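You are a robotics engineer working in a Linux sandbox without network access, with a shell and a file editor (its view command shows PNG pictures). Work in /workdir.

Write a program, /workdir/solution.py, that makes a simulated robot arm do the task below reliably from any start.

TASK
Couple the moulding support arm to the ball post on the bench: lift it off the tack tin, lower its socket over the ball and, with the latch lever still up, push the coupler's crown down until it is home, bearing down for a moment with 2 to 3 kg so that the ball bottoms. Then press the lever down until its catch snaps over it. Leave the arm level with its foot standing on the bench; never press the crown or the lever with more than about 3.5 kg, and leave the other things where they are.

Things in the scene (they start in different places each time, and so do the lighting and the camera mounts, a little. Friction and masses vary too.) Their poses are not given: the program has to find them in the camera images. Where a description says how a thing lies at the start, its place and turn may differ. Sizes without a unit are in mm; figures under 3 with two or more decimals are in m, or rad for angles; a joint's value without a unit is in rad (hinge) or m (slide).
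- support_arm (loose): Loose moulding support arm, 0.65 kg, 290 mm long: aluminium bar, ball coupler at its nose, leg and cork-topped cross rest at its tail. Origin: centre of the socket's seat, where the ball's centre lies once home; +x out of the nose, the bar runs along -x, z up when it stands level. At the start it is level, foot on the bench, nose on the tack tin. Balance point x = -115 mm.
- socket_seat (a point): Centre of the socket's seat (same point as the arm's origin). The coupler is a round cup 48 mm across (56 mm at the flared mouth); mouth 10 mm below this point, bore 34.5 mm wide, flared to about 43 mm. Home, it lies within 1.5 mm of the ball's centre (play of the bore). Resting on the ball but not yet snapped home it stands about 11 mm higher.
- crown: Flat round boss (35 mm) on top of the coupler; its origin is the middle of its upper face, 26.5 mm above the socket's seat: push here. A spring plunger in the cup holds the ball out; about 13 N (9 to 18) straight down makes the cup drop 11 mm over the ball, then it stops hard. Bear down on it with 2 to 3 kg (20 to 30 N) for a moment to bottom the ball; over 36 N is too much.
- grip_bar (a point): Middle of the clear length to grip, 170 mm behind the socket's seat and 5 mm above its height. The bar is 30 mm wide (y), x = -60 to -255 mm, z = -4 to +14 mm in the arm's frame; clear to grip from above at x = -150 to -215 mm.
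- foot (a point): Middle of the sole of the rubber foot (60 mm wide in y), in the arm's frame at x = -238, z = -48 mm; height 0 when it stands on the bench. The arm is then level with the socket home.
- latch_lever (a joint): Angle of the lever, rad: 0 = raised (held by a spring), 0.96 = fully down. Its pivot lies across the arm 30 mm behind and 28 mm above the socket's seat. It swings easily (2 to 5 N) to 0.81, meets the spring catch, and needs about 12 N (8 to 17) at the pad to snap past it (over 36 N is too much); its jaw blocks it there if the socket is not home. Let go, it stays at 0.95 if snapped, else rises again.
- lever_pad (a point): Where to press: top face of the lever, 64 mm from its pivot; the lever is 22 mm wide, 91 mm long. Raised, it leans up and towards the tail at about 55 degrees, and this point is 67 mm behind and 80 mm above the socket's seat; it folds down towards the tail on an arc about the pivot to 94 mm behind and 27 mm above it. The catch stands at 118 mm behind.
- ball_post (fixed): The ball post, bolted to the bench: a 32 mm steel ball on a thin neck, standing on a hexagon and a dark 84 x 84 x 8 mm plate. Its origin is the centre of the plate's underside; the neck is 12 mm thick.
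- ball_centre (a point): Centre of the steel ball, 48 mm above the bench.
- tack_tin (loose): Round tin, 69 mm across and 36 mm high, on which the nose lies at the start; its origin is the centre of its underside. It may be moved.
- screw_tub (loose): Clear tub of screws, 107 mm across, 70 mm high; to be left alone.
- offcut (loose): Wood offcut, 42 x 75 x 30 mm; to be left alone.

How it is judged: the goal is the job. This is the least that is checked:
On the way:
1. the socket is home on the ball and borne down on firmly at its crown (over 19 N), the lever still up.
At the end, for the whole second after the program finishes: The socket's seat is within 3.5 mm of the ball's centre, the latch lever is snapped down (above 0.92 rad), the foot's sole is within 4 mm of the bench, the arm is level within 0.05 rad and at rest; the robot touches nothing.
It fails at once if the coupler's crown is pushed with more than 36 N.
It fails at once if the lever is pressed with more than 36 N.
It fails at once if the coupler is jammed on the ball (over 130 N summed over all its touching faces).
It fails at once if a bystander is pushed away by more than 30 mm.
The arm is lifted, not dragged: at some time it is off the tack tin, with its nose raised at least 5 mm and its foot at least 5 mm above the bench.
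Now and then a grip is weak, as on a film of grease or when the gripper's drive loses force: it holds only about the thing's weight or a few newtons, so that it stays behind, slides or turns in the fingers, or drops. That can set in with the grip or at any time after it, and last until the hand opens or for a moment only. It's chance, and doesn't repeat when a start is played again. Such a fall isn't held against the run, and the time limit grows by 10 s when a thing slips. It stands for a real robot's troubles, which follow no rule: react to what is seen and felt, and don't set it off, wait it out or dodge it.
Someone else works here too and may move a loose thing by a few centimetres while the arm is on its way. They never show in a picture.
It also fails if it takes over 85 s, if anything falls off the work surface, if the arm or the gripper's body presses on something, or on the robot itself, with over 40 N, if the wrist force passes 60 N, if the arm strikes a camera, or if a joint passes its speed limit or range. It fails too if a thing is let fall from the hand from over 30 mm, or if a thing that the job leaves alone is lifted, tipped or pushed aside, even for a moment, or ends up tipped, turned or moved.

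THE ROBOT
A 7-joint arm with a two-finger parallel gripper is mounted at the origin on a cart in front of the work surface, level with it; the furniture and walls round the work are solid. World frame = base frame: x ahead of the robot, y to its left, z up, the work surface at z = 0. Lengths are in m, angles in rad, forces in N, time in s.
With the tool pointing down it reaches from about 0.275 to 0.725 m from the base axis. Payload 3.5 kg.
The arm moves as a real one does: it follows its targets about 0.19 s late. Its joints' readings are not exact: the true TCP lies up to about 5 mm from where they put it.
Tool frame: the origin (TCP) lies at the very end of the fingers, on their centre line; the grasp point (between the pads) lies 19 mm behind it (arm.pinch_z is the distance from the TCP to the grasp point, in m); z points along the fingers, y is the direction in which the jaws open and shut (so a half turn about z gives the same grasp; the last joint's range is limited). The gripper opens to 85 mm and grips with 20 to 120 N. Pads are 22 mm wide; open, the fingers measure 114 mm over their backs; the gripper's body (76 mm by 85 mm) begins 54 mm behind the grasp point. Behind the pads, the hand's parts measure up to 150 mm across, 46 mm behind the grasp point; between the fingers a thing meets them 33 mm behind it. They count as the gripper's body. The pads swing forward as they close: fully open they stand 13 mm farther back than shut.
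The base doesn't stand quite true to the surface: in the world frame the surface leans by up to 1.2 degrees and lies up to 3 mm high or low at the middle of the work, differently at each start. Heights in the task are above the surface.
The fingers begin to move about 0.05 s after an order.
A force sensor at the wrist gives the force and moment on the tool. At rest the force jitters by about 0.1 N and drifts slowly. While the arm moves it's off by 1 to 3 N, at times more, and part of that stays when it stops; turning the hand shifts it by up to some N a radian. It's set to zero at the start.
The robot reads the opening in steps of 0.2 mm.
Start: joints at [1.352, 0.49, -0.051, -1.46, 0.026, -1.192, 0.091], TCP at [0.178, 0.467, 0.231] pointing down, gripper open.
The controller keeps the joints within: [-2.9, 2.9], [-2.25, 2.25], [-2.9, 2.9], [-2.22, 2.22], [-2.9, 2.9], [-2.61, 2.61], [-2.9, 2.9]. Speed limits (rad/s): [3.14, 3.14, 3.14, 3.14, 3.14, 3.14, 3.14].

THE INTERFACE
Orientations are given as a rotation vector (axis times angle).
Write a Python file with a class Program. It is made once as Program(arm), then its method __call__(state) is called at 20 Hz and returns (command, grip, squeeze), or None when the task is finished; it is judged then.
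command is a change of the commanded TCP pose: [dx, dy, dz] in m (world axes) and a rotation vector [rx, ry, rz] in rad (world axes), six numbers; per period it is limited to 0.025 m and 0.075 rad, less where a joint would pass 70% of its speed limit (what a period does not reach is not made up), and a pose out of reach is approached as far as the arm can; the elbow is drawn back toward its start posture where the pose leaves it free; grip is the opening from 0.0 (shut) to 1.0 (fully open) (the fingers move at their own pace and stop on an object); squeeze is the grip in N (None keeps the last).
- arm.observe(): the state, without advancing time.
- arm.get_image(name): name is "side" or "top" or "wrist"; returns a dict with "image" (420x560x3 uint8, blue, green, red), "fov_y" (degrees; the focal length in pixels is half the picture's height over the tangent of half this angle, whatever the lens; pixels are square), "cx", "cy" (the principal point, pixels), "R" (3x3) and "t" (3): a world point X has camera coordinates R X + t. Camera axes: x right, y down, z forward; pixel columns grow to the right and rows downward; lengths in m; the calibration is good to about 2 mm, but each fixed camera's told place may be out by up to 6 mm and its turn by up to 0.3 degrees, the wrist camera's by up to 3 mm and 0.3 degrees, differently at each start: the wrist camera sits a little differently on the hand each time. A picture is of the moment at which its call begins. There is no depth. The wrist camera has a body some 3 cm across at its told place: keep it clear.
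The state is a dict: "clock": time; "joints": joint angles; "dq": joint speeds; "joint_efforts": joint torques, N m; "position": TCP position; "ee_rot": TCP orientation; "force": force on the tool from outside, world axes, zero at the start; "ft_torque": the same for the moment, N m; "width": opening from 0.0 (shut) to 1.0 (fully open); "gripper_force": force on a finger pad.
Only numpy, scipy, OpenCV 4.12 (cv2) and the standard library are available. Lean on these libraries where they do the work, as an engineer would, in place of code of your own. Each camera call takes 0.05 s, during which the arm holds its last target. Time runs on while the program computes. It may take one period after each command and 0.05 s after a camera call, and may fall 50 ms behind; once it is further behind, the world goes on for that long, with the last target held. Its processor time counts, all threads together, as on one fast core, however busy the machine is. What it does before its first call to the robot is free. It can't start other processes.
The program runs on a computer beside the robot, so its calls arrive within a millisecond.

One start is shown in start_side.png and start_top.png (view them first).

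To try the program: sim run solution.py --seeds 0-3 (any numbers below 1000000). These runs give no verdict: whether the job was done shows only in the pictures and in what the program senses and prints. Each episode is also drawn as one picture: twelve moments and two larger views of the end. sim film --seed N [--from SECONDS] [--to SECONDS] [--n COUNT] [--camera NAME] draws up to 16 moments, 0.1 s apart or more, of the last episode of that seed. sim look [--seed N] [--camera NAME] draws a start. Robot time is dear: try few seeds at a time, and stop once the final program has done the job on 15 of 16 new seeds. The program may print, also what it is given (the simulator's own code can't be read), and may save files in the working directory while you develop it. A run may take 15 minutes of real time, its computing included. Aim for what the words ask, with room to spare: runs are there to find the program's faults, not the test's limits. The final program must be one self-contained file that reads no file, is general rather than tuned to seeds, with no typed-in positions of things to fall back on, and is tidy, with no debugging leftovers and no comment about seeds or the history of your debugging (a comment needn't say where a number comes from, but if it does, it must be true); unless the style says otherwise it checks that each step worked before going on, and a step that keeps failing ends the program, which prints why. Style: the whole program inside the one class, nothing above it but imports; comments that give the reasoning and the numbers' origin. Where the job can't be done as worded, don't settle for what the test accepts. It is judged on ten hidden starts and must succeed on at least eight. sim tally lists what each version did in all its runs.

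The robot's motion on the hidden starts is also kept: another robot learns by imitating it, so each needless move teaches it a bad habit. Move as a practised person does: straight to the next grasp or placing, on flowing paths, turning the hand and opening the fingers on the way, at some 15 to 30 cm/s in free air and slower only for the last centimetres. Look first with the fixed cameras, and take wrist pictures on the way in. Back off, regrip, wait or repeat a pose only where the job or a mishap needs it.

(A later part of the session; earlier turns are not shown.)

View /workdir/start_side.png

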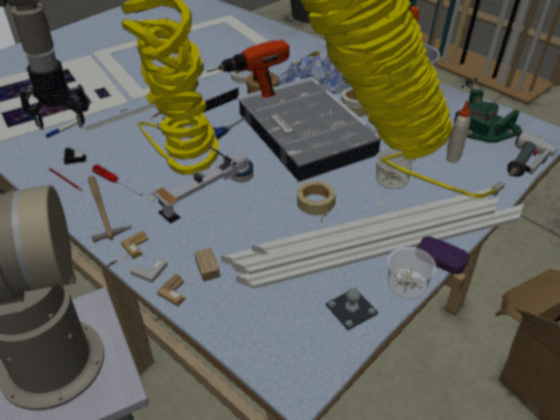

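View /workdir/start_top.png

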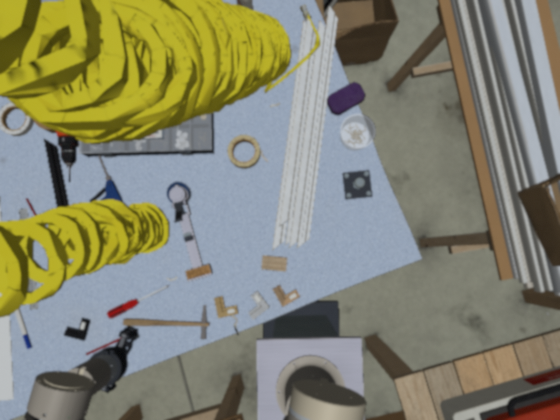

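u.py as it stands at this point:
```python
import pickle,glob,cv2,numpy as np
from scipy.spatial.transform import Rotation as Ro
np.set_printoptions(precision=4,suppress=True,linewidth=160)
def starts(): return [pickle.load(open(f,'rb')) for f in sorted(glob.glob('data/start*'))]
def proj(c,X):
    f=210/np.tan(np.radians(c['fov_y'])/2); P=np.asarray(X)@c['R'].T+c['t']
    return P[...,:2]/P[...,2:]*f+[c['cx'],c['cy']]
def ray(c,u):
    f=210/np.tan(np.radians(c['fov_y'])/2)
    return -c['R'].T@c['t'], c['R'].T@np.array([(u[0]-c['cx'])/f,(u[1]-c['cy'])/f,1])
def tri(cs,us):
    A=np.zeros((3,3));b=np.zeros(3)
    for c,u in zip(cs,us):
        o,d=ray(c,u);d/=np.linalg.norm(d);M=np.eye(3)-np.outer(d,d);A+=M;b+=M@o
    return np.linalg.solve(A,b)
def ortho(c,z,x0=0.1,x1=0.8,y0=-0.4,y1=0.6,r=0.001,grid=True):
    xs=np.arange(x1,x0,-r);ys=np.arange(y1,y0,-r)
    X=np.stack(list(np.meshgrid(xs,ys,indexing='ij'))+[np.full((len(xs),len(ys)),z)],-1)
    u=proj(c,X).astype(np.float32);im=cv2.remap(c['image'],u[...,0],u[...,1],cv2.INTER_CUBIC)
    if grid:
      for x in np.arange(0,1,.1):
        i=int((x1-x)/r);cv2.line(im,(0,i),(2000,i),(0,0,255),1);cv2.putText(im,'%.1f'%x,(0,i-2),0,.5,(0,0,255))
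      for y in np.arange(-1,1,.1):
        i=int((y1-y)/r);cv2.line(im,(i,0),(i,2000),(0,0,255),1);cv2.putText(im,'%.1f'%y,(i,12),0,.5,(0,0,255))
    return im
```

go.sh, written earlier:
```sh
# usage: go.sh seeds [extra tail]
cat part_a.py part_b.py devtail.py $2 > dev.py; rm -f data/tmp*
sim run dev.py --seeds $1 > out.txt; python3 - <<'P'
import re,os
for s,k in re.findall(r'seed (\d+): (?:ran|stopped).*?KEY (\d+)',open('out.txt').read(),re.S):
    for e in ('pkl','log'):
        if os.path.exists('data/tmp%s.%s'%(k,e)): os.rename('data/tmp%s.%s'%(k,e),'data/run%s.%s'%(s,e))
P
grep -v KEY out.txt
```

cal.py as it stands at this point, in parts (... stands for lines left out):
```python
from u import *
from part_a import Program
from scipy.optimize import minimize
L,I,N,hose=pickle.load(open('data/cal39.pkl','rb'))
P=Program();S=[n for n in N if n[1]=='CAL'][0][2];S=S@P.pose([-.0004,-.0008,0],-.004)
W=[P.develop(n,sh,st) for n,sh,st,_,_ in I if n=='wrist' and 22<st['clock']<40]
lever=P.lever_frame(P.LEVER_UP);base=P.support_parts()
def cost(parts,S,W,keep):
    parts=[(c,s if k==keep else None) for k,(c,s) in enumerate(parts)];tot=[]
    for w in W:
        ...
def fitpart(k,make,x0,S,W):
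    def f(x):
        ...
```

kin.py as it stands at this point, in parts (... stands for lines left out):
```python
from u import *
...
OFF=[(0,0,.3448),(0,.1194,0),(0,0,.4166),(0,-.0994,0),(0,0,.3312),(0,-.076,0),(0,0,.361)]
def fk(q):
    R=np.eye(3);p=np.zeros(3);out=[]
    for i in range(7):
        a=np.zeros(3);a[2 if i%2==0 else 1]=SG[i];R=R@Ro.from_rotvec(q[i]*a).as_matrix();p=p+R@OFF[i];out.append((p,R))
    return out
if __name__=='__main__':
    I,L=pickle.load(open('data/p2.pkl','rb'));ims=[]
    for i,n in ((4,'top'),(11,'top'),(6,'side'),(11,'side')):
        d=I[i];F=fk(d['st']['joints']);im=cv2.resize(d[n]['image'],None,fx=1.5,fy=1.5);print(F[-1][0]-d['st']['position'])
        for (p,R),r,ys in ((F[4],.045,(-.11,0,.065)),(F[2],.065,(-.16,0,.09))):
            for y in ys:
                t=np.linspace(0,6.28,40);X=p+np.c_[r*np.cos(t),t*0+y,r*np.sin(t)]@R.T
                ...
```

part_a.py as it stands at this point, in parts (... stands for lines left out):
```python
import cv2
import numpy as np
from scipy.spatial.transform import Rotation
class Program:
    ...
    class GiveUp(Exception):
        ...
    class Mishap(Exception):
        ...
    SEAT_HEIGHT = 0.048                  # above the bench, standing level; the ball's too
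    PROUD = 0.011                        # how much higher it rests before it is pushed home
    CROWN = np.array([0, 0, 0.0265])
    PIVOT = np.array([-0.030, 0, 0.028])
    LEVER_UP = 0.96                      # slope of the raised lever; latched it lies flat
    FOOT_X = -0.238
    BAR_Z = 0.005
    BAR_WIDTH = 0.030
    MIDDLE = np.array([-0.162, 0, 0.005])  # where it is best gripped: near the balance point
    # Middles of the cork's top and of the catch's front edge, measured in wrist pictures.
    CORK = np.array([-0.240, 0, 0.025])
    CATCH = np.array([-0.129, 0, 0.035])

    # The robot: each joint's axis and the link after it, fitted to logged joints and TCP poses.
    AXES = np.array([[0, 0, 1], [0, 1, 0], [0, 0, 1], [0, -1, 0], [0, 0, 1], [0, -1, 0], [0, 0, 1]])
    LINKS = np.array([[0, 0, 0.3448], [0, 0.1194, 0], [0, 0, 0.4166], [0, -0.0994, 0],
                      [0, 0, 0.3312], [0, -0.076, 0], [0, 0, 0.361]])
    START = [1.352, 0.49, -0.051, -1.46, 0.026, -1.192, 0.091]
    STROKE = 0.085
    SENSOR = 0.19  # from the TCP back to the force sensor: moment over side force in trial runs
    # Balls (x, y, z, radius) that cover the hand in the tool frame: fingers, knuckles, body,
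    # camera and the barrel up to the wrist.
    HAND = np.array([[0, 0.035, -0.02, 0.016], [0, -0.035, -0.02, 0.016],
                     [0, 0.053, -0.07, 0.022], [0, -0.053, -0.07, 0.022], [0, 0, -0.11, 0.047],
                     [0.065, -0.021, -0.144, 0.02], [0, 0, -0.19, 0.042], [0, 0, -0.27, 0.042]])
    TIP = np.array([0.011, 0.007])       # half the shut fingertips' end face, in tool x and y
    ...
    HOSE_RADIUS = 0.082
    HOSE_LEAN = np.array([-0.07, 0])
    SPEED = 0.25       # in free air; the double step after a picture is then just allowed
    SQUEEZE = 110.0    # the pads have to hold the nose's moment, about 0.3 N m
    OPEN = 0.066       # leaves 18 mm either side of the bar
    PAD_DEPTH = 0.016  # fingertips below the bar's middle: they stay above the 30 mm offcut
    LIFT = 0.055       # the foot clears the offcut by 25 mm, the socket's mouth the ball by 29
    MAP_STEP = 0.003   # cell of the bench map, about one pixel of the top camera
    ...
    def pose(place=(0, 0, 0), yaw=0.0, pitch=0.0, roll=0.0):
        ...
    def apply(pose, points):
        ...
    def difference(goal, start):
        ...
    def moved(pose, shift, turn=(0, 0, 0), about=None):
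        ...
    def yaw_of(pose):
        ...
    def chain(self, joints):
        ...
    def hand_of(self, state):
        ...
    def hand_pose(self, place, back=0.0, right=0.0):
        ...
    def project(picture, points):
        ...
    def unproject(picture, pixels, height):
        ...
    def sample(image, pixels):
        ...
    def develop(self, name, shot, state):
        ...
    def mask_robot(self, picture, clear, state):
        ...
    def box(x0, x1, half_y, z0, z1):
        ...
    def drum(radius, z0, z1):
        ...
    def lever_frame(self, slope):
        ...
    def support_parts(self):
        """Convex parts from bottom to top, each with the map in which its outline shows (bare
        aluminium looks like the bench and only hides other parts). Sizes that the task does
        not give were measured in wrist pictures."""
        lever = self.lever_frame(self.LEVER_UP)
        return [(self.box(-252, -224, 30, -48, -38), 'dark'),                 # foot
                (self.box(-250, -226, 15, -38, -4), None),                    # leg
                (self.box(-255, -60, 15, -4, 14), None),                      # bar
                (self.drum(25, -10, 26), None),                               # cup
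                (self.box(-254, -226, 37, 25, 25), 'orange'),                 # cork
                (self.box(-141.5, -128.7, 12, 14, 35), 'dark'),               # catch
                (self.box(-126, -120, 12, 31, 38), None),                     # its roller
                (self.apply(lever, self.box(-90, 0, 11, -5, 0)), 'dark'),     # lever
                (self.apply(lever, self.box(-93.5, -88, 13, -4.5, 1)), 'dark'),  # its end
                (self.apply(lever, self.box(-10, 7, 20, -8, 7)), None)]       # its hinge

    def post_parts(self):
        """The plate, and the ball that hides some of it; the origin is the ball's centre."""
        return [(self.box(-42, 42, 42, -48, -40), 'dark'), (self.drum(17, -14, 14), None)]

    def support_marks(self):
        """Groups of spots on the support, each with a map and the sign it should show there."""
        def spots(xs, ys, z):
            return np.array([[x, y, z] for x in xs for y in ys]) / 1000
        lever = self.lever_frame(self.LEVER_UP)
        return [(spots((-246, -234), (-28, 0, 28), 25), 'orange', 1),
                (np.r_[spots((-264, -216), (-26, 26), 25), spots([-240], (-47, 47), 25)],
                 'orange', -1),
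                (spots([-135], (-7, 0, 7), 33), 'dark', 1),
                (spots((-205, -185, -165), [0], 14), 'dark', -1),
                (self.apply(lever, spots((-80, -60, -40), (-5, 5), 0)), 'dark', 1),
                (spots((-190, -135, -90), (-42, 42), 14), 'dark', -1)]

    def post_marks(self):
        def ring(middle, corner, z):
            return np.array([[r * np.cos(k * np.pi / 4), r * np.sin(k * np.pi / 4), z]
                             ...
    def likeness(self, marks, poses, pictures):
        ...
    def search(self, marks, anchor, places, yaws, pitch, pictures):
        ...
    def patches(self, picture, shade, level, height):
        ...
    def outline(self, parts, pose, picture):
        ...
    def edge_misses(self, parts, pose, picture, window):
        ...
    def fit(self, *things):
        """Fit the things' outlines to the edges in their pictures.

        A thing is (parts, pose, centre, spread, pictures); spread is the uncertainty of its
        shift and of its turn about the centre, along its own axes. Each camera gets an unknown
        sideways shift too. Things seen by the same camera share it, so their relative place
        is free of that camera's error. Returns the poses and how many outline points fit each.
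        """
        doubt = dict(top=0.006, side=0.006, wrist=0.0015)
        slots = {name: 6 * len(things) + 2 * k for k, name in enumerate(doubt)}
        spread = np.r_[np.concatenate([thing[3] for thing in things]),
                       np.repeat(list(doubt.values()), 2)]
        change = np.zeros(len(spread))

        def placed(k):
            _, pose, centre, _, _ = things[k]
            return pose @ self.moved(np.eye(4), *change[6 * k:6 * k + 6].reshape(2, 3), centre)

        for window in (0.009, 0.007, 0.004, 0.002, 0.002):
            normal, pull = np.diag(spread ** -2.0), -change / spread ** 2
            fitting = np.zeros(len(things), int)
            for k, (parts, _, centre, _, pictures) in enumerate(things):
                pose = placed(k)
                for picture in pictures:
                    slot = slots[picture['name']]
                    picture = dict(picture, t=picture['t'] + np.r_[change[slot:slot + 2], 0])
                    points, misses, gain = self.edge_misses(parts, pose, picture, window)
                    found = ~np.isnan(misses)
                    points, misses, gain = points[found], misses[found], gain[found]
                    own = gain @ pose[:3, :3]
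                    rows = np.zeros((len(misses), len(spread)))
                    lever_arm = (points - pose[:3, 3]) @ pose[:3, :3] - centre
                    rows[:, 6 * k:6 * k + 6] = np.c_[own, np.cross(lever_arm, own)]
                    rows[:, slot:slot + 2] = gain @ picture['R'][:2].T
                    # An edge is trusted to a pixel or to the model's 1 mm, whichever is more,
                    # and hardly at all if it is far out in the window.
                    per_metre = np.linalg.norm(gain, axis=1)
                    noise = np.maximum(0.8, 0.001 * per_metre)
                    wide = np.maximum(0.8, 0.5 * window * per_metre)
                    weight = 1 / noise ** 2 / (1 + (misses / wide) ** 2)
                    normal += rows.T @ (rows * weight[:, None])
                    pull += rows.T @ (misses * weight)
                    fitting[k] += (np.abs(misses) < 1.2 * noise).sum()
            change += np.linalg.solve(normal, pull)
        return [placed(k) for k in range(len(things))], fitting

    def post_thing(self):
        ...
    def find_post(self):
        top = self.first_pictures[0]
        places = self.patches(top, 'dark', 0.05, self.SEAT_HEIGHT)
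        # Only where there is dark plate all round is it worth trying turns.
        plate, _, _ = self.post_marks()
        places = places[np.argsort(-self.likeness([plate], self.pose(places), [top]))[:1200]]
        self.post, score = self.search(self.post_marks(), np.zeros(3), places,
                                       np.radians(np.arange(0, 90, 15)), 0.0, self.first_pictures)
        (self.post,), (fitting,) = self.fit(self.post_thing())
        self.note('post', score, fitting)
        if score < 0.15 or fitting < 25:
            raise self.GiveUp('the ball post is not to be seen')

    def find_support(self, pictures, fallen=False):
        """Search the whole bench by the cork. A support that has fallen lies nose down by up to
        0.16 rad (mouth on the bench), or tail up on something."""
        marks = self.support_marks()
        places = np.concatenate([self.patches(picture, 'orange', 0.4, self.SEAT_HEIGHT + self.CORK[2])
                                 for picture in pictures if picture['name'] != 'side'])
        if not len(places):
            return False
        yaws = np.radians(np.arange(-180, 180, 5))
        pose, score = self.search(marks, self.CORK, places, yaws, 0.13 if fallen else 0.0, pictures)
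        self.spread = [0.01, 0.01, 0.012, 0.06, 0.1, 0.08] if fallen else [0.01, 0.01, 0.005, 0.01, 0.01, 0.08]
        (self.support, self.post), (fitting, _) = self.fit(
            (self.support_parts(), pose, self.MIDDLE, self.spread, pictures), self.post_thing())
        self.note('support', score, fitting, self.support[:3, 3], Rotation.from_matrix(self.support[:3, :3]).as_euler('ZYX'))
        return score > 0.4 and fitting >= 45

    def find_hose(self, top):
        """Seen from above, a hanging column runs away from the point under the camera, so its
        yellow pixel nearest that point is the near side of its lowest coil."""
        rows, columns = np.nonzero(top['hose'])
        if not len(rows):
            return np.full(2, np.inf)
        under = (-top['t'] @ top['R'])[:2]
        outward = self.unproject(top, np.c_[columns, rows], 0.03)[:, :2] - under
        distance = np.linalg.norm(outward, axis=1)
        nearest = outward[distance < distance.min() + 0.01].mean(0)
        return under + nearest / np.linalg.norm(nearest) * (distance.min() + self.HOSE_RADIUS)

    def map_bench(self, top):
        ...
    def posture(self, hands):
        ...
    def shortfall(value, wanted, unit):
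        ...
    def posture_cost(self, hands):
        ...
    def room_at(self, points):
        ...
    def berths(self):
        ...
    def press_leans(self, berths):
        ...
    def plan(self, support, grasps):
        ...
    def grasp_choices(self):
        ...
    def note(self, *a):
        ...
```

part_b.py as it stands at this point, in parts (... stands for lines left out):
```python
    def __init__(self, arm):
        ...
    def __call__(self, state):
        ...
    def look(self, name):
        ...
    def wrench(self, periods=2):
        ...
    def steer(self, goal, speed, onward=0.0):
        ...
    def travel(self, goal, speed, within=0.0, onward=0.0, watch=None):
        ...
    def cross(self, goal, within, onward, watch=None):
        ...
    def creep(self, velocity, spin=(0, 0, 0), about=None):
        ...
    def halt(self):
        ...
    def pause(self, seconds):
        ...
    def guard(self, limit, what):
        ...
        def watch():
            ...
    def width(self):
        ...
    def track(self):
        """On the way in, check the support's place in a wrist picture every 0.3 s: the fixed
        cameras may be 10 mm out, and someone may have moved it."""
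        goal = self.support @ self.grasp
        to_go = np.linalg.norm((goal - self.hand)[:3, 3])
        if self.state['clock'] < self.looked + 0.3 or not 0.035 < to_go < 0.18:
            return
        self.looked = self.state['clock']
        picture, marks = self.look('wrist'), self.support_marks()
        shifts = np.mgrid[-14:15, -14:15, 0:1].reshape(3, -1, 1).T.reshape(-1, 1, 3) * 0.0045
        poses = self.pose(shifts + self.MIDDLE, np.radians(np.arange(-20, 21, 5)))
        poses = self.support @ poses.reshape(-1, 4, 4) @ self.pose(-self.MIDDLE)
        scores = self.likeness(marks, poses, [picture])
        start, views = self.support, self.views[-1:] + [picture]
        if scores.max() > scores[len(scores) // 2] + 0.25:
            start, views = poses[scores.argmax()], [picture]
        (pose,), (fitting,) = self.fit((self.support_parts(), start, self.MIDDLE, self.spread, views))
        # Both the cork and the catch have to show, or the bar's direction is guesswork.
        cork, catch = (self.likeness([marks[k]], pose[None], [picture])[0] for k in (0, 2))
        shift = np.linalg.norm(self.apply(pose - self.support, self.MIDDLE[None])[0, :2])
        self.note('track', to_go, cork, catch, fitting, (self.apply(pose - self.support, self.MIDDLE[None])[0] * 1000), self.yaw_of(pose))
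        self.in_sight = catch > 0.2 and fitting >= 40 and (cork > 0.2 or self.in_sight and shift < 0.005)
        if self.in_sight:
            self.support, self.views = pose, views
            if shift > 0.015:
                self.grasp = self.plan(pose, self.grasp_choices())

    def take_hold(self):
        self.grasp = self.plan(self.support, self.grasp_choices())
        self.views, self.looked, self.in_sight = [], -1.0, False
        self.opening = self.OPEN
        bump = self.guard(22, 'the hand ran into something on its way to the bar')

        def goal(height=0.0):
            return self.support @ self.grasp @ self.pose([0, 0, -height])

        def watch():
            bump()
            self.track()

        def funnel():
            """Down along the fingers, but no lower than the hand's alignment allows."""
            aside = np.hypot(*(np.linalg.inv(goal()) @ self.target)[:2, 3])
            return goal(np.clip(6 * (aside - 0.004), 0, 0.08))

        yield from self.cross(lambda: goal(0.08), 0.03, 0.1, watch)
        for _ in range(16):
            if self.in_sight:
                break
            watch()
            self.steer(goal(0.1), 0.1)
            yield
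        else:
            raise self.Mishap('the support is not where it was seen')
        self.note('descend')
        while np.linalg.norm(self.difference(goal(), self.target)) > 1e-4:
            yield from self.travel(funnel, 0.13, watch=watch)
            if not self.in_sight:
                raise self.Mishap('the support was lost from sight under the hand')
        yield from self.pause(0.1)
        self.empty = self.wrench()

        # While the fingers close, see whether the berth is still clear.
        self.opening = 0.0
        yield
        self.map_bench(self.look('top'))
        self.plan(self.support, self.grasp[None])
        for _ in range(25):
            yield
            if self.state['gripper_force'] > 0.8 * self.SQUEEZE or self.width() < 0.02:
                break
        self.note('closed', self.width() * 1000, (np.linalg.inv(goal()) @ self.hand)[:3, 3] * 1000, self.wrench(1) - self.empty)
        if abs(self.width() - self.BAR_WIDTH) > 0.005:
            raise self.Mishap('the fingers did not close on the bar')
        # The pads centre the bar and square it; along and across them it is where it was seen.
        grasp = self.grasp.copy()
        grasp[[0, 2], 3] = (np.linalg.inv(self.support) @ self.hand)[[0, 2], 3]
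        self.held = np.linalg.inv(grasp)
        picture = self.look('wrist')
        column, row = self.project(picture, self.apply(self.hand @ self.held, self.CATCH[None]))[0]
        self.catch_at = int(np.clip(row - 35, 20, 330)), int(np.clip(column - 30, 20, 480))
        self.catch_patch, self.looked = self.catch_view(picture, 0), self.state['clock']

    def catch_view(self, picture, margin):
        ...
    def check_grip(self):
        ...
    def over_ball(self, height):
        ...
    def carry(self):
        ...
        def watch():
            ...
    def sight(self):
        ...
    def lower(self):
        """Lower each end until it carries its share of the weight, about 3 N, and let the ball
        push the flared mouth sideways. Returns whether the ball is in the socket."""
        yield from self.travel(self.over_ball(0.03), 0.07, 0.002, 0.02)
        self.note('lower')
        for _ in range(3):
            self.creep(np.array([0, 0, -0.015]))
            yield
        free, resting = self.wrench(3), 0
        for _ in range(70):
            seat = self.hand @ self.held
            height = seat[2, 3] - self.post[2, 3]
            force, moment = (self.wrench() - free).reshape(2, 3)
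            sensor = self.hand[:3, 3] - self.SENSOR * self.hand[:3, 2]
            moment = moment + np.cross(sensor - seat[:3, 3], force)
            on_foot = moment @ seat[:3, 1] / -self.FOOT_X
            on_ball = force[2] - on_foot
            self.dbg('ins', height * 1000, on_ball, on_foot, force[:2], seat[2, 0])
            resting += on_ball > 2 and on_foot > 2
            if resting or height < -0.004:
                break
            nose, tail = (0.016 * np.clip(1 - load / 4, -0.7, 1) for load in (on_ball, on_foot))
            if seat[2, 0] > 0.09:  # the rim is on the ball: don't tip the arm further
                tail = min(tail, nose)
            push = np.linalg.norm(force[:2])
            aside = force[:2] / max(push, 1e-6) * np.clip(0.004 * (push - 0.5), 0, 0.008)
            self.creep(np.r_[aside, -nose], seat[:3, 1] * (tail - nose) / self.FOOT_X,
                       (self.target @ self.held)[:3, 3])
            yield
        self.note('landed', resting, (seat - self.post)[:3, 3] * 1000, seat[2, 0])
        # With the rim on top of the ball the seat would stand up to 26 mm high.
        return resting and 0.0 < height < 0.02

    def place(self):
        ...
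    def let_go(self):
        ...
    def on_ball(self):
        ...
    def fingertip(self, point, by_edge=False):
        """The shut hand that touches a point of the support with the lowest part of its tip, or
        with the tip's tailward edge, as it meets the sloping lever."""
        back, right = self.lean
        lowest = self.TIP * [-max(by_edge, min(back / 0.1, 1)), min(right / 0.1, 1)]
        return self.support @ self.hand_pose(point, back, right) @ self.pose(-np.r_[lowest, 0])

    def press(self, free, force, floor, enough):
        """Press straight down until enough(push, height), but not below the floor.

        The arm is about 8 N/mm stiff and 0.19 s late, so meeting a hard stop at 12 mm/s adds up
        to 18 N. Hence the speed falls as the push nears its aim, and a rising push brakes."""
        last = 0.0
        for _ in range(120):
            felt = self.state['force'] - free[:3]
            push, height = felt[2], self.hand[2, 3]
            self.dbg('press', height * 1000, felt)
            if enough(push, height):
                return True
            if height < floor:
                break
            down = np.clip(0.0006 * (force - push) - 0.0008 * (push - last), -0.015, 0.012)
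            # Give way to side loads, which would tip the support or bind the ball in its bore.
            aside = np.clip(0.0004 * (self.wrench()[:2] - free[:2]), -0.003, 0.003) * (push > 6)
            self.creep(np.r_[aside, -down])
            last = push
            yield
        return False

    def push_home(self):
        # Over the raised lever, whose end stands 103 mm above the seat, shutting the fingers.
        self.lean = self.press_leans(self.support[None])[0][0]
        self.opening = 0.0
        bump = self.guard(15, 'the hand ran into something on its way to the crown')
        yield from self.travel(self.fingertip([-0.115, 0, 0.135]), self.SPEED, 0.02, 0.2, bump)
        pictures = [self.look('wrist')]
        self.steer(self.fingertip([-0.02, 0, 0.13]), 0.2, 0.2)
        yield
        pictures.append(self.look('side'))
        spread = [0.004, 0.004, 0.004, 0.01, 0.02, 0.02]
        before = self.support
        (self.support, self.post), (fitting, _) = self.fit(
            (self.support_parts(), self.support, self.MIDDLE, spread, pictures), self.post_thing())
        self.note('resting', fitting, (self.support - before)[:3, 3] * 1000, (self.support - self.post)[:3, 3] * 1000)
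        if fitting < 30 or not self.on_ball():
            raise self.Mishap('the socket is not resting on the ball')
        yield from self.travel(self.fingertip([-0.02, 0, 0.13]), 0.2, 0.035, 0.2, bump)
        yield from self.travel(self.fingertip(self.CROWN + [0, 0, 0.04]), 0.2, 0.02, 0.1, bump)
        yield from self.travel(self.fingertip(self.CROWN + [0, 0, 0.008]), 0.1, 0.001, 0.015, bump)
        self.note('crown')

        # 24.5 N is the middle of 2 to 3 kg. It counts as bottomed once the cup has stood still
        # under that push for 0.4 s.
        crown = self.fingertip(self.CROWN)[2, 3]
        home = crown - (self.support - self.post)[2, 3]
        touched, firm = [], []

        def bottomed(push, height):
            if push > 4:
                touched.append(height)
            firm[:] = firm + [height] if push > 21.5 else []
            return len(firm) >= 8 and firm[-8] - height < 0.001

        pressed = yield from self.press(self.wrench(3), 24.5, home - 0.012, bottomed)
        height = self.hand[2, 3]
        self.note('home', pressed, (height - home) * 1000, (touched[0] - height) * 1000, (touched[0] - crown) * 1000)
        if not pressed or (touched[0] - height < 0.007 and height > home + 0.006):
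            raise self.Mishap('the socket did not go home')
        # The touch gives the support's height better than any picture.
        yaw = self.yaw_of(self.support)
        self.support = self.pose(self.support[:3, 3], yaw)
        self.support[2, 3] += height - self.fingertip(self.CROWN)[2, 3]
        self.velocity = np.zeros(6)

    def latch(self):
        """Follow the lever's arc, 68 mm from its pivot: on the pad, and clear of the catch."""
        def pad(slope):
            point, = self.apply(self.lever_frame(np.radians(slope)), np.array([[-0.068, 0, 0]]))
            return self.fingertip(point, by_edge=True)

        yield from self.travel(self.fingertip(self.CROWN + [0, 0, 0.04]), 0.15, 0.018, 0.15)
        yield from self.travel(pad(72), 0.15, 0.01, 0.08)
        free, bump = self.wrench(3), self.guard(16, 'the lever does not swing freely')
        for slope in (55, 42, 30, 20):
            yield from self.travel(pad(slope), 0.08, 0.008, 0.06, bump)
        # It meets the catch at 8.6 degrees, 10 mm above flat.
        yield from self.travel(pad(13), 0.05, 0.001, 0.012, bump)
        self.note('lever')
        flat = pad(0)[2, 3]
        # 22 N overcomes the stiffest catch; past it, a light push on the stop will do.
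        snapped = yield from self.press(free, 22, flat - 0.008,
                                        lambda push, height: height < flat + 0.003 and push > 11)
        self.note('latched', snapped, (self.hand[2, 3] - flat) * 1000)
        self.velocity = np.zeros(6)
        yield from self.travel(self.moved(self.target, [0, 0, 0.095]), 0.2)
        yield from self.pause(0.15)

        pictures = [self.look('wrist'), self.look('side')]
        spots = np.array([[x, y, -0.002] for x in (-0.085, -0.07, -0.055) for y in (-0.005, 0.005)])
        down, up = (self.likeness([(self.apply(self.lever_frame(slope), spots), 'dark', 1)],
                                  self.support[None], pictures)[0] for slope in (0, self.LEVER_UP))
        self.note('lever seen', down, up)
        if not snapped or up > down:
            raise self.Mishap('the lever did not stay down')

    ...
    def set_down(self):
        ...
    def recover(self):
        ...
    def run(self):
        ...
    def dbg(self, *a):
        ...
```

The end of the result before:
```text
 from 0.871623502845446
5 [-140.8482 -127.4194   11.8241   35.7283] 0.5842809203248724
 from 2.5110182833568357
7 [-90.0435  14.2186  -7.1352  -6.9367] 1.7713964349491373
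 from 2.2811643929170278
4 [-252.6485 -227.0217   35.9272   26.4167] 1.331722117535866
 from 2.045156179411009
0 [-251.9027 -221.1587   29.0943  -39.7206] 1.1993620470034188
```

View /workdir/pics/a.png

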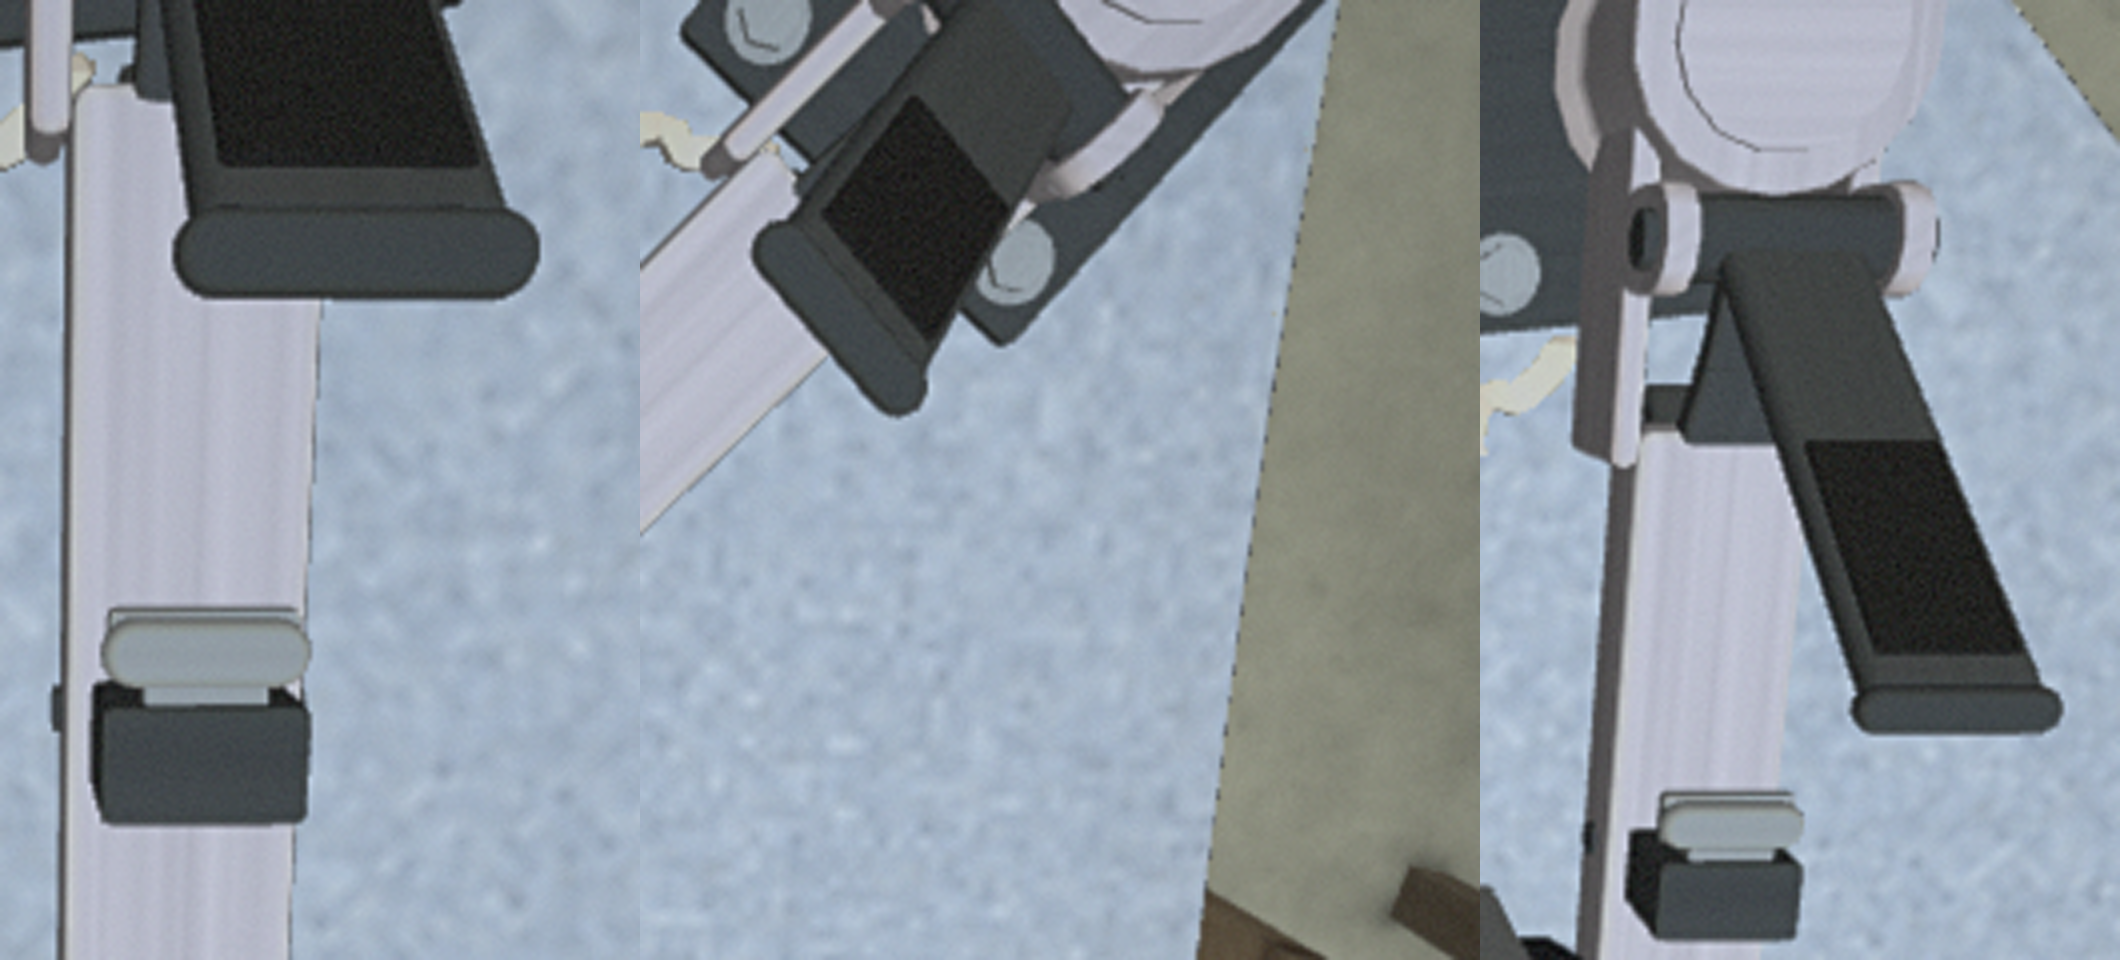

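```bash
cd /workdir; cat > cal.py <<'E'
from u import *
from part_a import Program
L,I,N,hose=pickle.load(open('data/cal39.pkl','rb'))
P=Program();S=[n for n in N if n[1]=='CAL'][0][2];S=S@P.pose([-.0004,-.0008,0],-.004)
W=[P.develop(n,sh,st) for n,sh,st,_,_ in I if n=='wrist' and 22<st['clock']<40]
post=P.search(P.post_marks(),np.zeros(3),S[None,:3,3],np.radians(np.arange(0,90,3)),0.,[P.develop(*I[0][:3])])[0]
(post,),_=P.fit((P.post_parts(),post,np.zeros(3),[.01,.01,.0005,.01,.01,.1],W))
I2,_=pickle.load(open('data/p2.pkl','rb'));W2=[P.develop('wrist',I2[i]['wrist'],I2[i]['st']) for i in (0,1,2,3,4,5)]
S2=P.pose([.628,.278,.040],.337,.008)
base=P.support_parts();lever=P.lever_frame(P.LEVER_UP)
names='kx0 kx1 ky kz cx0 cx1 cy cz fx0 fx1 fy fz ex ez er ly lz0 lz1'.split()
m0=np.array([-141,-128,11.8,35.5,-253,-226.5,36,26,-253,-223,30,-38,-89,-3,3,11,-5,0.])
def parts(m):
    p=list(base[:7]);p[5]=(P.box(m[0],m[1],m[2],14,m[3]),'dark');p[4]=(P.box(m[4],m[5],m[6],m[7],m[7]),'orange');p[0]=(P.box(m[8],m[9],m[10],-48,m[11]),'dark')
    end=np.array([[m[12]-m[14]*np.cos(a),y,m[13]+m[14]*np.sin(a)] for y in(-m[15],m[15]) for a in (-1.57,-.8,0,.8,1.57)])/1000
    return p+[(P.apply(lever,np.r_[P.box(-10,-10,m[15],m[16],m[17]),end]),'dark'),base[9]]
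n=len(m0);allW=W+W2;x=np.zeros(n+18+6*len(allW))
sd=np.r_[np.full(n,3.),[1,1,.7,10,12,30],[2,2,.5,10,10,30],[5,5,5,10,10,30],np.tile([1,1,1,2,2,2],len(allW))]
sd[[15]]=.3;sd[17]=.5
D=lambda v:P.moved(np.eye(4),v[:3]/1000,v[3:]/1000)
def setup(x,i,th):
    w=allW[i];E=D(x[n+18+6*i:][:6]);w=dict(w,R=E[:3,:3]@w['R'],t=E[:3,:3]@w['t']+E[:3,3])
    if th: return P.post_parts(),post@D(x[n+6:n+12]),w
    return parts(m0+x[:n]),(S@D(x[n:n+6]) if i<len(W) else S2@D(x[n+12:n+18])),w
for win in (.006,.004,.003,.002,.0015,.0015,.0015,.0015):
    A=np.diag(sd**-2.);b=-x/sd**2;res=[]
    for i in range(len(allW)):
      for th in ((0,1) if i<len(W) else (0,)):
        a=setup(x,i,th);pts,mis,_=P.edge_misses(*a,win)
        if not len(pts): continue
        _,nr,_=P.outline(*a);u=P.project(a[2],pts);J=np.zeros((len(u),len(x)))
        for k in list(range(n+18))+list(range(n+18+6*i,n+24+6*i)):
            y=x.copy();y[k]+=1e-4;a2=setup(y,i,th);p2,_,_=P.outline(*a2)
            if len(p2)==len(pts):
                d=((P.project(a2[2],p2)-u)*nr).sum(1)/1e-4
                if np.abs(d).max()<50: J[:,k]=d
        ok=mis==mis;J,mis=J[ok],mis[ok];w=1/.6**2/(1+(mis/max(.6,win*600))**2)**2;A+=J.T@(J*w[:,None]);b+=J.T@(mis*w);res+=list(mis)
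    x+=np.linalg.solve(A,b);print(np.median(np.abs(res)))
print(dict(zip(names,(m0+x[:n]).round(1).tolist())));print(np.sqrt(np.diag(np.linalg.inv(A)))[:n].round(1));print(x[n:].reshape(-1,6).round(1))
E
python3 cal.py
```

```text
1.6149659715592861
0.2775590717792511
0.16119275242090225
0.14703626930713654
0.13046279549598694
0.12815704196691513
0.12546773254871368
0.12706520408391953
{'kx0': -142.2, 'kx1': -128.7, 'ky': 11.9, 'kz': 33.2, 'cx0': -251.6, 'cx1': -224.8, 'cy': 36.3, 'cz': 20.8, 'fx0': -256.6, 'fx1': -222.6, 'fy': 29.9, 'fz': -41.7, 'ex': -88.6, 'ez': -5.4, 'er': 2.4, 'ly': 10.9, 'lz0': -1.3, 'lz1': 0.1}
[0.6 0.6 0.  0.3 0.7 0.6 0.1 0.4 0.7 0.7 0.1 1.2 0.5 0.5 0.1 0.  0.6 0.4]
[[ 0.4 -0.5 -0.1 18.9 -6.5  2.1]
 [-1.2 -0.3 -0.1 -4.2 -5.1  4.5]
 [-0.8  0.1  5.6  1.4  1.7  1.9]
 [ 1.2  0.1  0.6 -0.4  1.  -0.1]
 [ 0.5 -0.   0.3 -0.4 -0.3 -0.5]
 [ 0.4 -0.5  0.5 -0.7  0.1 -0.5]
 [ 0.8 -0.9 -0.3 -0.1 -0.  -0.8]
 [-0.2  0.9 -0.1 -1.3  1.7  1.4]
 [-0.4 -0.3  0.2  0.6 -0.4 -0.4]
 [-0.8 -0.2 -0.3  0.3  0.2 -0.2]
 [-0.8 -0.2 -0.1  1.1 -0.1 -0.8]
 [-0.6 -0.8  0.   2.  -0.6  0.3]
 [-0.   0.4  0.   0.7 -1.5  0.2]
 [ 1.   0.3 -0.5 -0.3  1.4 -0.1]
 [ 0.4 -0.1  0.2 -0.5 -0.4 -0.3]
 [-0.6 -2.6 -0.2  3.1 -0.4 -2.3]
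 [-0.4 -1.1 -0.3  1.7 -0.9 -0.2]
 [ 0.2 -0.1 -0.7  0.4  0.3 -1. ]
 [-1.  -0.1 -0.8  0.  -1.  -0.7]
 [ 1.   1.1  0.7 -1.8  0.2  1.1]
 [-0.7  2.9  0.5 -3.2  0.1 -0.8]]
```

```bash
cd /workdir; cat > ps.py <<'E'
import numpy as np,itertools
def run(law,Kp,Ki,fr,pl,drift,home=False,Ke=60):
    z=11+4.;f=z+2;tgt=z-1;I=0;hist=[tgt]*18;F=0;peak=0;firm=0;st={};t=0;tf=None;dt=.001;hist=[tgt]*90
    def contact(z):
        top=0 if home else 11
        p=0 if z>top or home else min((top-z)*Ke,pl*min(1,max(z-1,0)/6+.15))
        return p+max(-z,0)*Ke
    for k in range(7000):
        if k%50==0 and tf is None:
            tgt=z-law(F+np.random.randn()*.3,z,st)+drift
            firm=firm+1 if F>21 else 0
            if firm>=8: tf=k;tgt=z+5;Fe=F
        hist.append(tgt);f+=(hist[-90]-f)*dt/.11;e=z-f;I+=Ki*e*dt;F=contact(z);net=Kp*e+I-F
        z-=np.sign(net)*max(abs(net)-fr,0)/.3*dt;peak=max(peak,F)
        if tf and k>tf+300: return tf/1000,peak
    return 7,peak
def mk(g,aim,kb,g2):
    def law(F,z,st):
        if F<22 and z>st.get('z',99)-.15 and F>4: st['b']=st.get('b',0)+kb
        if F>24: st['b']=st.get('b',0)*.7
        st['z']=z
        return min(g*(aim-F)+st.get('b',0),3.4)-g2*max(F-23,0)
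    return law
for a in ((.14,28,.02,.2),(.14,28,.05,.2),(.14,30,.04,.3),(.2,28,.04,.1),(.2,30,.03,.2),(.3,26,.04,0)):
    R=np.array([run(mk(*a),Kp,Kp*1.2,fr,pl,d,h) for Kp,fr,(pl,h),d in itertools.product((4,6,11),(4,8),((9,0),(19,0),(9,1)),(-.7,0,.7))])
    print(a,'time',np.percentile(R[:,0],[50,100]),'peak',np.percentile(R[:,1],[0,50,90,100]).round(1))
E
python3 ps.py
```

```text
(0.14, 28, 0.02, 0.2) time [3.3 7. ] peak [21.5 24.  32.6 39.1]
(0.14, 28, 0.05, 0.2) time [3.075 7.   ] peak [21.2 24.6 33.1 41. ]
(0.14, 30, 0.04, 0.3) time [3.1 7. ] peak [22.5 24.7 38.5 40.7]
(0.2, 28, 0.04, 0.1) time [2.9 7. ] peak [21.1 26.  37.8 46.3]
(0.2, 30, 0.03, 0.2) time [2.925 7.   ] peak [21.8 27.  42.  44.5]
(0.3, 26, 0.04, 0) time [2.875 7.   ] peak [22.2 26.9 43.9 47.2]
```

```bash
cd /workdir; cat > ed.py <<'E'
class Ed:
    def __init__(s,f): s.f=f;s.s=open(f).read()
    def rep(s,a,b):
        assert s.s.count(a)==1,(s.s.count(a),a);s.s=s.s.replace(a,b)
    def span(s,a,b,new):
        i=s.s.index(a);j=s.s.index(b,i);s.s=s.s[:i]+new+s.s[j:]
    def save(s): open(s.f,'w').write(s.s)
E
python3 - <<'E'
from ed import Ed
a=Ed('part_a.py')
a.span("        lever = self.lever_frame(self.LEVER_UP)\n        return [(self.box(-252","    def post_parts",'''        lever = self.lever_frame(self.LEVER_UP)
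        blade = np.r_[self.box(-10, -10, 11, -3, 0), self.box(-90.4, -86, 11, -7.4, -3.3)]
        return [(self.box(-255.5, -222.6, 30, -48, -41.5), 'dark'),       # foot
                (self.box(-250, -226, 15, -41, -4), None),                # leg
                (self.box(-255, -60, 15, -4, 14), None),                  # bar
                (self.drum(25, -10, 26), None),                           # cup
                (self.box(-251.6, -224.8, 36.3, 21, 21), 'orange'),       # cork
                (self.box(-142.2, -128.7, 11.9, 14, 33.2), 'dark'),       # catch
                (self.box(-126, -120, 12, 30, 36), None),                 # its roller
                (self.apply(lever, blade), 'dark'),                       # lever
                (self.apply(lever, self.box(-12, 7, 20, -8, 7)), None)]   # its hinge

''')
a.rep("CORK = np.array([-0.240, 0, 0.025])","CORK = np.array([-0.238, 0, 0.021])")
a.rep("[-0.129, 0, 0.035]","[-0.129, 0, 0.033]")
a.rep("spots((-246, -234), (-28, 0, 28), 25)","spots((-244, -232), (-28, 0, 28), 21)")
a.rep("spots((-264, -216), (-26, 26), 25), spots([-240], (-47, 47), 25)","spots((-261, -215), (-26, 26), 21), spots([-238], (-46, 46), 21)")
a.rep("(-7, 0, 7), 33)","(-7, 0, 7), 31)")
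a.rep("spots((-80, -60, -40), (-5, 5), 0)","spots((-80, -60, -40), (-5, 5), -3)")
a.rep("SENSOR = 0.19 ","SENSOR = 0.21 ")
a.rep("            fitting = np.zeros(len(things), int)\n","            fitting, visible = np.zeros((2, len(things)), int)\n")
a.rep("                    found = ~np.isnan(misses)\n","                    found = ~np.isnan(misses)\n                    visible[k] += len(misses)\n")
a.rep("for k in range(len(things))], fitting","for k in range(len(things))], fitting / np.maximum(visible, 40)")
a.rep("""Returns the poses and how many outline points fit each.
""","""Returns the poses, and for each the share of its visible
        outline (counted as 40 points at least) that lies on an edge.
""")
a.rep("for window in (0.009, 0.007, 0.004, 0.002, 0.002):","for window in (0.009, 0.007, 0.005, 0.003, 0.002, 0.002):")
a.rep("score < 0.15 or fitting < 25","score < 0.15 or fitting < 0.6")
a.span("        yaws = np.radians(np.arange(-180, 180, 5))","    def find_hose",'''        yaws = np.radians(np.arange(-180, 180, 5))
        self.spread = [0.01, 0.01, 0.01, 0.06, 0.06, 0.08] if fallen else [0.01, 0.01, 0.005, 0.01, 0.01, 0.08]
        tries = []
        for pitch, rise in ((0, 0), (0.08, 0), (0.16, 0), (0.25, 0.02)) if fallen else ((0, 0),):
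            pose, _ = self.search(marks, self.CORK, places + [0, 0, rise], yaws, pitch, pictures)
            (pose, post), (fitting, _) = self.fit(
                (self.support_parts(), pose, self.MIDDLE, self.spread, pictures), self.post_thing())
            score = self.likeness(marks, pose[None], pictures)[0]
            self.note('support', score, fitting, pose[:3, 3], Rotation.from_matrix(pose[:3, :3]).as_euler('ZYX'))
            tries.append((fitting if score > 0.4 else 0, pose, post))
        fitting, pose, post = max(tries, key=lambda found: found[0])
        if fitting > 0.6:
            self.support, self.post = pose, post
        return fitting > 0.6

''')
a.save()
b=Ed('part_b.py')
b.span("        if self.state['clock'] < self.looked + 0.3 or","    def take_hold",'''        if self.state['clock'] < self.looked + 0.3 or not 0.03 < to_go < 0.15:
            return
        self.looked = self.state['clock']
        picture, marks = self.look('wrist'), self.support_marks()
        shifts = np.mgrid[-14:15, -14:15, 0:1].reshape(3, -1).T * 0.0045
        poses = self.pose(shifts[:, None] + self.MIDDLE, np.radians(np.arange(-20, 21, 5)))
        poses = self.support @ poses.reshape(-1, 4, 4) @ self.pose(-self.MIDDLE)
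        # Try where it is thought to be; failing that, the likeliest place within 6 cm.
        for start in (self.support, None):
            if start is None:
                start = poses[self.likeness(marks, poses, [picture]).argmax()]
            (pose,), (fitting,) = self.fit(
                (self.support_parts(), start, self.MIDDLE, self.spread, [picture]))
            catch = self.likeness(marks[2:4], pose[None], [picture])[0]
            self.note('track', to_go, catch, fitting, (self.apply(pose - self.support, self.MIDDLE[None])[0] * 1000), self.yaw_of(pose))
            self.in_sight = fitting > 0.72 and catch > 0.15
            if self.in_sight:
                shift = np.linalg.norm(self.apply(pose - self.support, self.MIDDLE[None])[0, :2])
                self.support = pose
                if shift > 0.015:
                    self.grasp = self.plan(pose, self.grasp_choices())
                return

''')
b.rep("self.views, self.looked, self.in_sight = [], -1.0, False","self.looked, self.in_sight = -1.0, False")
b.rep("np.clip(0.004 * (push - 0.5), 0, 0.008)","np.clip(0.0025 * (push - 0.8), 0, 0.007)")
b.rep("on_ball > 2 and on_foot > 2\n","on_ball > 1.8 and on_foot > 2.5\n")
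b.rep("if fitting < 30 or","if fitting < 0.55 or")
b.span("    def press(self","    def push_home",'''    def press(self, free, aim, floor, brisk, enough):
        """Press straight down until enough(push, height), but not below the floor.

        The target is held a small lead below the fingertip's measured height, and the lead
        shrinks as the push nears its aim. So nothing piles up in the arm's 0.19 s delay when
        the fingertip meets a hard stop (the arm is 6 N/mm stiff or more), and the servo, which
        adds force for as long as there is a lead, levels off. Above the height `brisk` no hard
        stop can come, and the lead may be longer."""
        extra, before = 0.0, np.inf
        for _ in range(140):
            felt = self.state['force'] - free[:3]
            push, height = felt[2], self.hand[2, 3]
            if enough(push, height):
                return True
            if height < floor:
                break
            # Joint friction can swallow a short lead: lengthen it while nothing gives.
            stalled, before = before - height < 0.00015, height
            extra = extra + 0.00004 if stalled and push < aim - 2 else extra * 0.9
            lead = min(0.00016 * (aim + 4 - push), 0.0036 if height > brisk else 0.0026) + extra
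            lead -= 0.0002 * max(push - aim + 1, 0)
            self.dbg('press', height * 1000, felt, lead * 1000)
            # Give way to side loads, which would tip the support or bind the ball in its bore.
            aside = np.clip(0.0004 * (self.wrench()[:2] - free[:2]), -0.003, 0.003) * (push > 6)
            self.creep(np.r_[aside, (min(height - lead, self.target[2, 3] + 0.001) - self.target[2, 3]) / 0.05])
            yield
        return False

''')
b.rep("self.press(self.wrench(3), 24.5, home - 0.012, bottomed)","self.press(self.wrench(3), 24.5, home - 0.012, home + 0.008, bottomed)")
b.rep("self.press(free, 22, flat - 0.008,","self.press(free, 22, flat - 0.008, flat + 0.004,")
b.rep("push > 21.5 else","push > 21 else")
b.save()
E
cat > t1.py <<'E'
from u import *
from part_a import Program
R=[]
for s,d in enumerate(starts()):
    P=Program();N=[];P.note=lambda *a:N.append(a)
    pics=[P.develop(n,d[n],d['st']) for n in('top','side')];P.first_pictures=pics
    P.find_post();assert P.find_support(pics)
    R.append([N[0][1],N[0][2],N[1][1],N[1][2],P.post[2,3]*1000,P.support[2,3]*1000,N[1][4][1],N[1][4][2]])
R=np.array(R);print(R.mean(0),R.std(0),R.min(0),sep='\n')
E
python3 t1.py; cat > tail_dbg.py <<'E'

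_B2=Program
class Program(_B2):
    def dbg(s,*a):
        s.k=getattr(s,'k',0)+1
        if s.k%2==0: s.note(*a)
E
bash go.sh 17 tail_dbg.py
```

```text
[ 0.4138  0.9862  1.2964  0.9496 42.4632 43.1682 -0.0019  0.0028]
[0.0302 0.015  0.1239 0.0266 3.1922 2.4399 0.0062 0.0024]
[ 0.338   0.9474  0.9641  0.9    36.3536 37.6114 -0.0125 -0.0017]
seed 17: ran (22.3 s, 0.05 s of it while the program computed)
  peaks (forces smoothed over 0.04 s; joint_speed as a share of its limit): {'wrist_N': 27.69, 'joint_speed': 0.27}
  printed:
    0.10 post 0.434 1.000
    0.15 support 1.455 0.977 [ 0.645 -0.175  0.04 ] [-0.248 -0.003  0.005]
    0.15 plan 0.534
    3.05 track 0.149 0.316 0.608 [ 7.236 -2.515  1.507] -0.144
    3.05 track 0.149 0.316 0.608 [ 7.495 -2.264  1.797] -0.142
    3.35 track 0.100 0.525 0.744 [ 6.145 -3.074  5.668] -0.174
    3.40 descend
    3.65 track 0.079 0.527 0.705 [-1.135 -1.423  0.391] -0.199
    3.65 track 0.079 0.544 0.990 [-1.992 -4.982  0.171] -0.243
    3.95 track 0.054 0.540 0.989 [-0.402  0.092  0.458] -0.242
    4.40 plan 0.546
    4.65 closed 27.716 [ 0.199  0.249 -0.699] [ 1.802  1.072  9.259  0.357 -0.406  0.035]
    4.95 carry
    5.20 grip 1.000 [ 0 -1] [ 0.68  -1.432 -4.74  -0.022  0.172 -0.013]
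    5.70 grip 1.000 [ 0 -1] [ 0.028 -0.355 -5.804  0.159  0.284  0.011]
    6.20 grip 1.000 [ 0 -1] [ 0.387 -0.858 -6.362  0.215  0.279  0.015]
    6.70 grip 1.000 [ 0 -1] [ 1.111 -1.342 -6.148  0.286  0.275  0.031]
    7.10 grip 1.000 [ 0 -1] [ 0.789  0.476 -6.55   0.506  0.301  0.07 ]
    7.15 sight [0.927 1.   ] [ -1.606   0.573   4.364   4.226 -12.113   4.348] [ 5.364 -4.445  2.987]
    7.50 lower
    7.70 ins 30.658 -0.079 0.289 [-0.087 -0.335] 0.022
    7.80 ins 28.760 0.040 0.455 [-0.152 -0.252] 0.022
    7.90 ins 27.050 -0.127 0.471 [ 0.257 -0.052] 0.022
    8.00 ins 25.288 0.057 0.489 [-0.062 -0.124] 0.022
    8.10 ins 23.584 -0.064 0.930 [ 0.239 -0.197] 0.021
    8.20 ins 21.914 -0.125 0.990 [ 0.173 -0.338] 0.020
    8.30 ins 20.187 -0.191 0.809 [ 0.176 -0.291] 0.019
    8.40 ins 18.529 0.306 0.247 [ 0.059 -0.295] 0.018
    8.50 ins 17.127 1.869 0.021 [ 0.159 -0.565] 0.017
    8.60 ins 15.983 2.609 0.371 [ 0.796 -1.197] 0.017
    8.70 ins 15.202 3.775 0.019 [ 0.994 -1.237] 0.019
    8.80 ins 14.329 4.286 -0.197 [ 1.348 -1.143] 0.022
    8.90 ins 13.831 3.555 0.343 [ 2.57 -1.56] 0.027
    9.00 ins 13.485 3.781 0.590 [ 3.722 -3.211] 0.033
    9.05 landed 1 [ 0.963 -0.954 13.715] 0.036
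    10.00 resting 0.938 [ 1.78  -3.031 -1.973] [ 0.914 -6.703 12.254]
    11.10 crown
    11.10 press 109.686 [ 0.311  0.099 -0.297] 3.600
    11.20 press 100.630 [-0.043 -0.266 -1.194] 3.600
    11.30 press 96.998 [-0.074 -0.713 -0.732] 3.600
    11.40 press 96.545 [-0.455 -0.971 -0.274] 3.600
    11.50 press 94.972 [-0.702 -0.439  0.165] 3.600
    11.60 press 93.469 [-0.669 -0.647 -0.265] 3.600
    11.70 press 91.968 [-0.58  -0.812 -0.04 ] 3.600
    11.80 press 90.392 [-0.199 -0.78  -0.067] 3.600
    11.90 press 88.833 [-0.117 -0.501 -0.028] 3.600
    12.00 press 87.265 [-0.378 -0.865  0.282] 3.600
    12.10 press 85.698 [ 0.008 -1.098  0.167] 3.600
    12.20 press 84.460 [-3.031 -0.148  8.137] 3.258
    12.30 press 83.857 [-4.795  1.513 18.802] 1.552
    12.40 press 83.243 [-4.688  0.738 16.891] 1.857
    12.50 press 82.544 [-3.297  0.703 10.443] 2.889
    12.60 press 82.264 [-4.311  0.49  11.754] 2.759
    12.70 press 81.253 [-3.499  0.183 12.118] 2.686
    12.80 press 80.466 [-2.452 -0.466  7.923] 2.652
    12.90 press 79.659 [-2.032 -0.474 10.302] 2.643
    13.00 press 78.655 [-0.769 -0.761  6.456] 2.634
    13.10 press 77.921 [-0.227 -0.947  7.318] 2.628
    13.20 press 77.026 [-0.423 -0.949  7.577] 2.623
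    13.30 press 76.047 [ 0.852 -1.286  4.734] 2.618
    13.40 press 75.619 [-1.495 -1.312 13.641] 2.434
    13.50 press 75.471 [-4.098 -0.765 21.513] 1.254
    13.60 press 75.414 [-4.813 -0.483 24.622] 0.507
    13.70 press 75.379 [-5.157 -0.223 26.85 ] -0.316
    13.80 press 75.401 [-4.203 -0.297 24.006] 0.690
    13.90 press 75.482 [-1.7   -0.53  18.292] 1.786
    14.00 press 75.426 [-1.926  0.043 23.075] 1.041
    14.10 press 75.362 [-2.839  0.284 27.844] -0.623
    14.20 press 75.441 [-1.128 -0.314 20.94 ] 1.376
    14.30 press 75.488 [ 0.326 -0.111 18.424] 1.859
    14.40 press 75.414 [-1.532  0.035 24.174] 0.815
    14.50 press 75.374 [-2.028  0.251 26.909] -0.219
    14.60 press 75.435 [-1.094 -0.29  21.697] 1.316
    14.70 press 75.471 [ 0.109 -0.31  19.583] 1.735
    14.80 press 75.420 [-0.82   0.061 23.354] 1.136
    14.90 press 75.382 [-1.489  0.32  26.184] 0.087
    15.00 press 75.412 [-1.035 -0.129 23.154] 1.061
    15.10 press 75.470 [ 0.28  -0.139 19.51 ] 1.724
    15.20 press 75.435 [ 0.132  0.045 22.306] 1.356
    15.30 press 75.397 [-0.925  0.159 25.131] 0.509
    15.40 press 75.386 [-0.966  0.126 25.536] 0.307
    15.50 press 75.454 [-0.018 -0.27  20.306] 1.631
    15.60 press 75.442 [ 0.334 -0.008 21.551] 1.512
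    15.70 press 75.409 [-0.535  0.005 24.09 ] 0.911
    15.80 press 75.387 [-0.904  0.155 25.656] 0.286
    15.90 press 75.429 [-0.547 -0.186 22.134] 1.295
    16.00 press 75.454 [ 0.034 -0.223 20.927] 1.568
    16.10 press 75.429 [ 0.234 -0.104 22.712] 1.282
    16.20 press 75.401 [-0.628  0.101 24.844] 0.605
    16.30 press 75.394 [-0.757 -0.028 25.193] 0.425
    16.40 press 75.453 [-0.101 -0.379 20.735] 1.556
    16.50 press 75.442 [ 0.537 -0.03  21.875] 1.454
    16.60 press 75.416 [-0.036  0.014 23.765] 1.024
    16.70 press 75.401 [-0.383  0.109 24.888] 0.559
    16.80 home True 2.178 9.054 -1.022
    18.40 lever
    18.40 press 101.380 [0.823 0.914 2.352] 3.600
    18.50 press 96.746 [0.815 0.613 2.883] 3.600
    18.60 press 94.731 [ 0.608 -0.102  2.347] 3.600
    18.70 press 93.518 [-0.614 -0.541  3.061] 3.600
    18.80 press 91.883 [-1.24  -0.274  2.746] 3.600
    18.90 press 90.343 [-1.281  0.525  2.891] 3.600
    19.00 press 88.811 [-1.531  1.071  3.107] 3.600
    19.10 press 87.274 [-1.399  1.272  2.984] 3.600
    19.20 press 85.740 [-1.226  1.522  3.3  ] 3.600
    19.30 press 84.713 [-4.235  1.747 12.192] 2.209
    19.40 press 83.386 [-3.224  2.375  7.931] 2.891
    19.50 press 82.582 [-3.433  2.306 10.239] 2.522
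    19.60 press 81.484 [-2.484  1.528  6.518] 3.117
    19.70 press 80.363 [-1.953  1.623  5.732] 2.600
    19.80 press 79.241 [-1.676  1.56   5.346] 2.600
    19.90 press 77.913 [-0.643  0.902 -0.467] 2.600
    20.00 press 76.975 [-1.952  0.755  4.273] 2.600
    20.10 latched True -0.591
    21.00 lever seen 0.368 0.153
    Done: the socket is home and the lever is latched.
seed 17 drawn, picture: /workdir/pics/film_60_17.png
1 run
```

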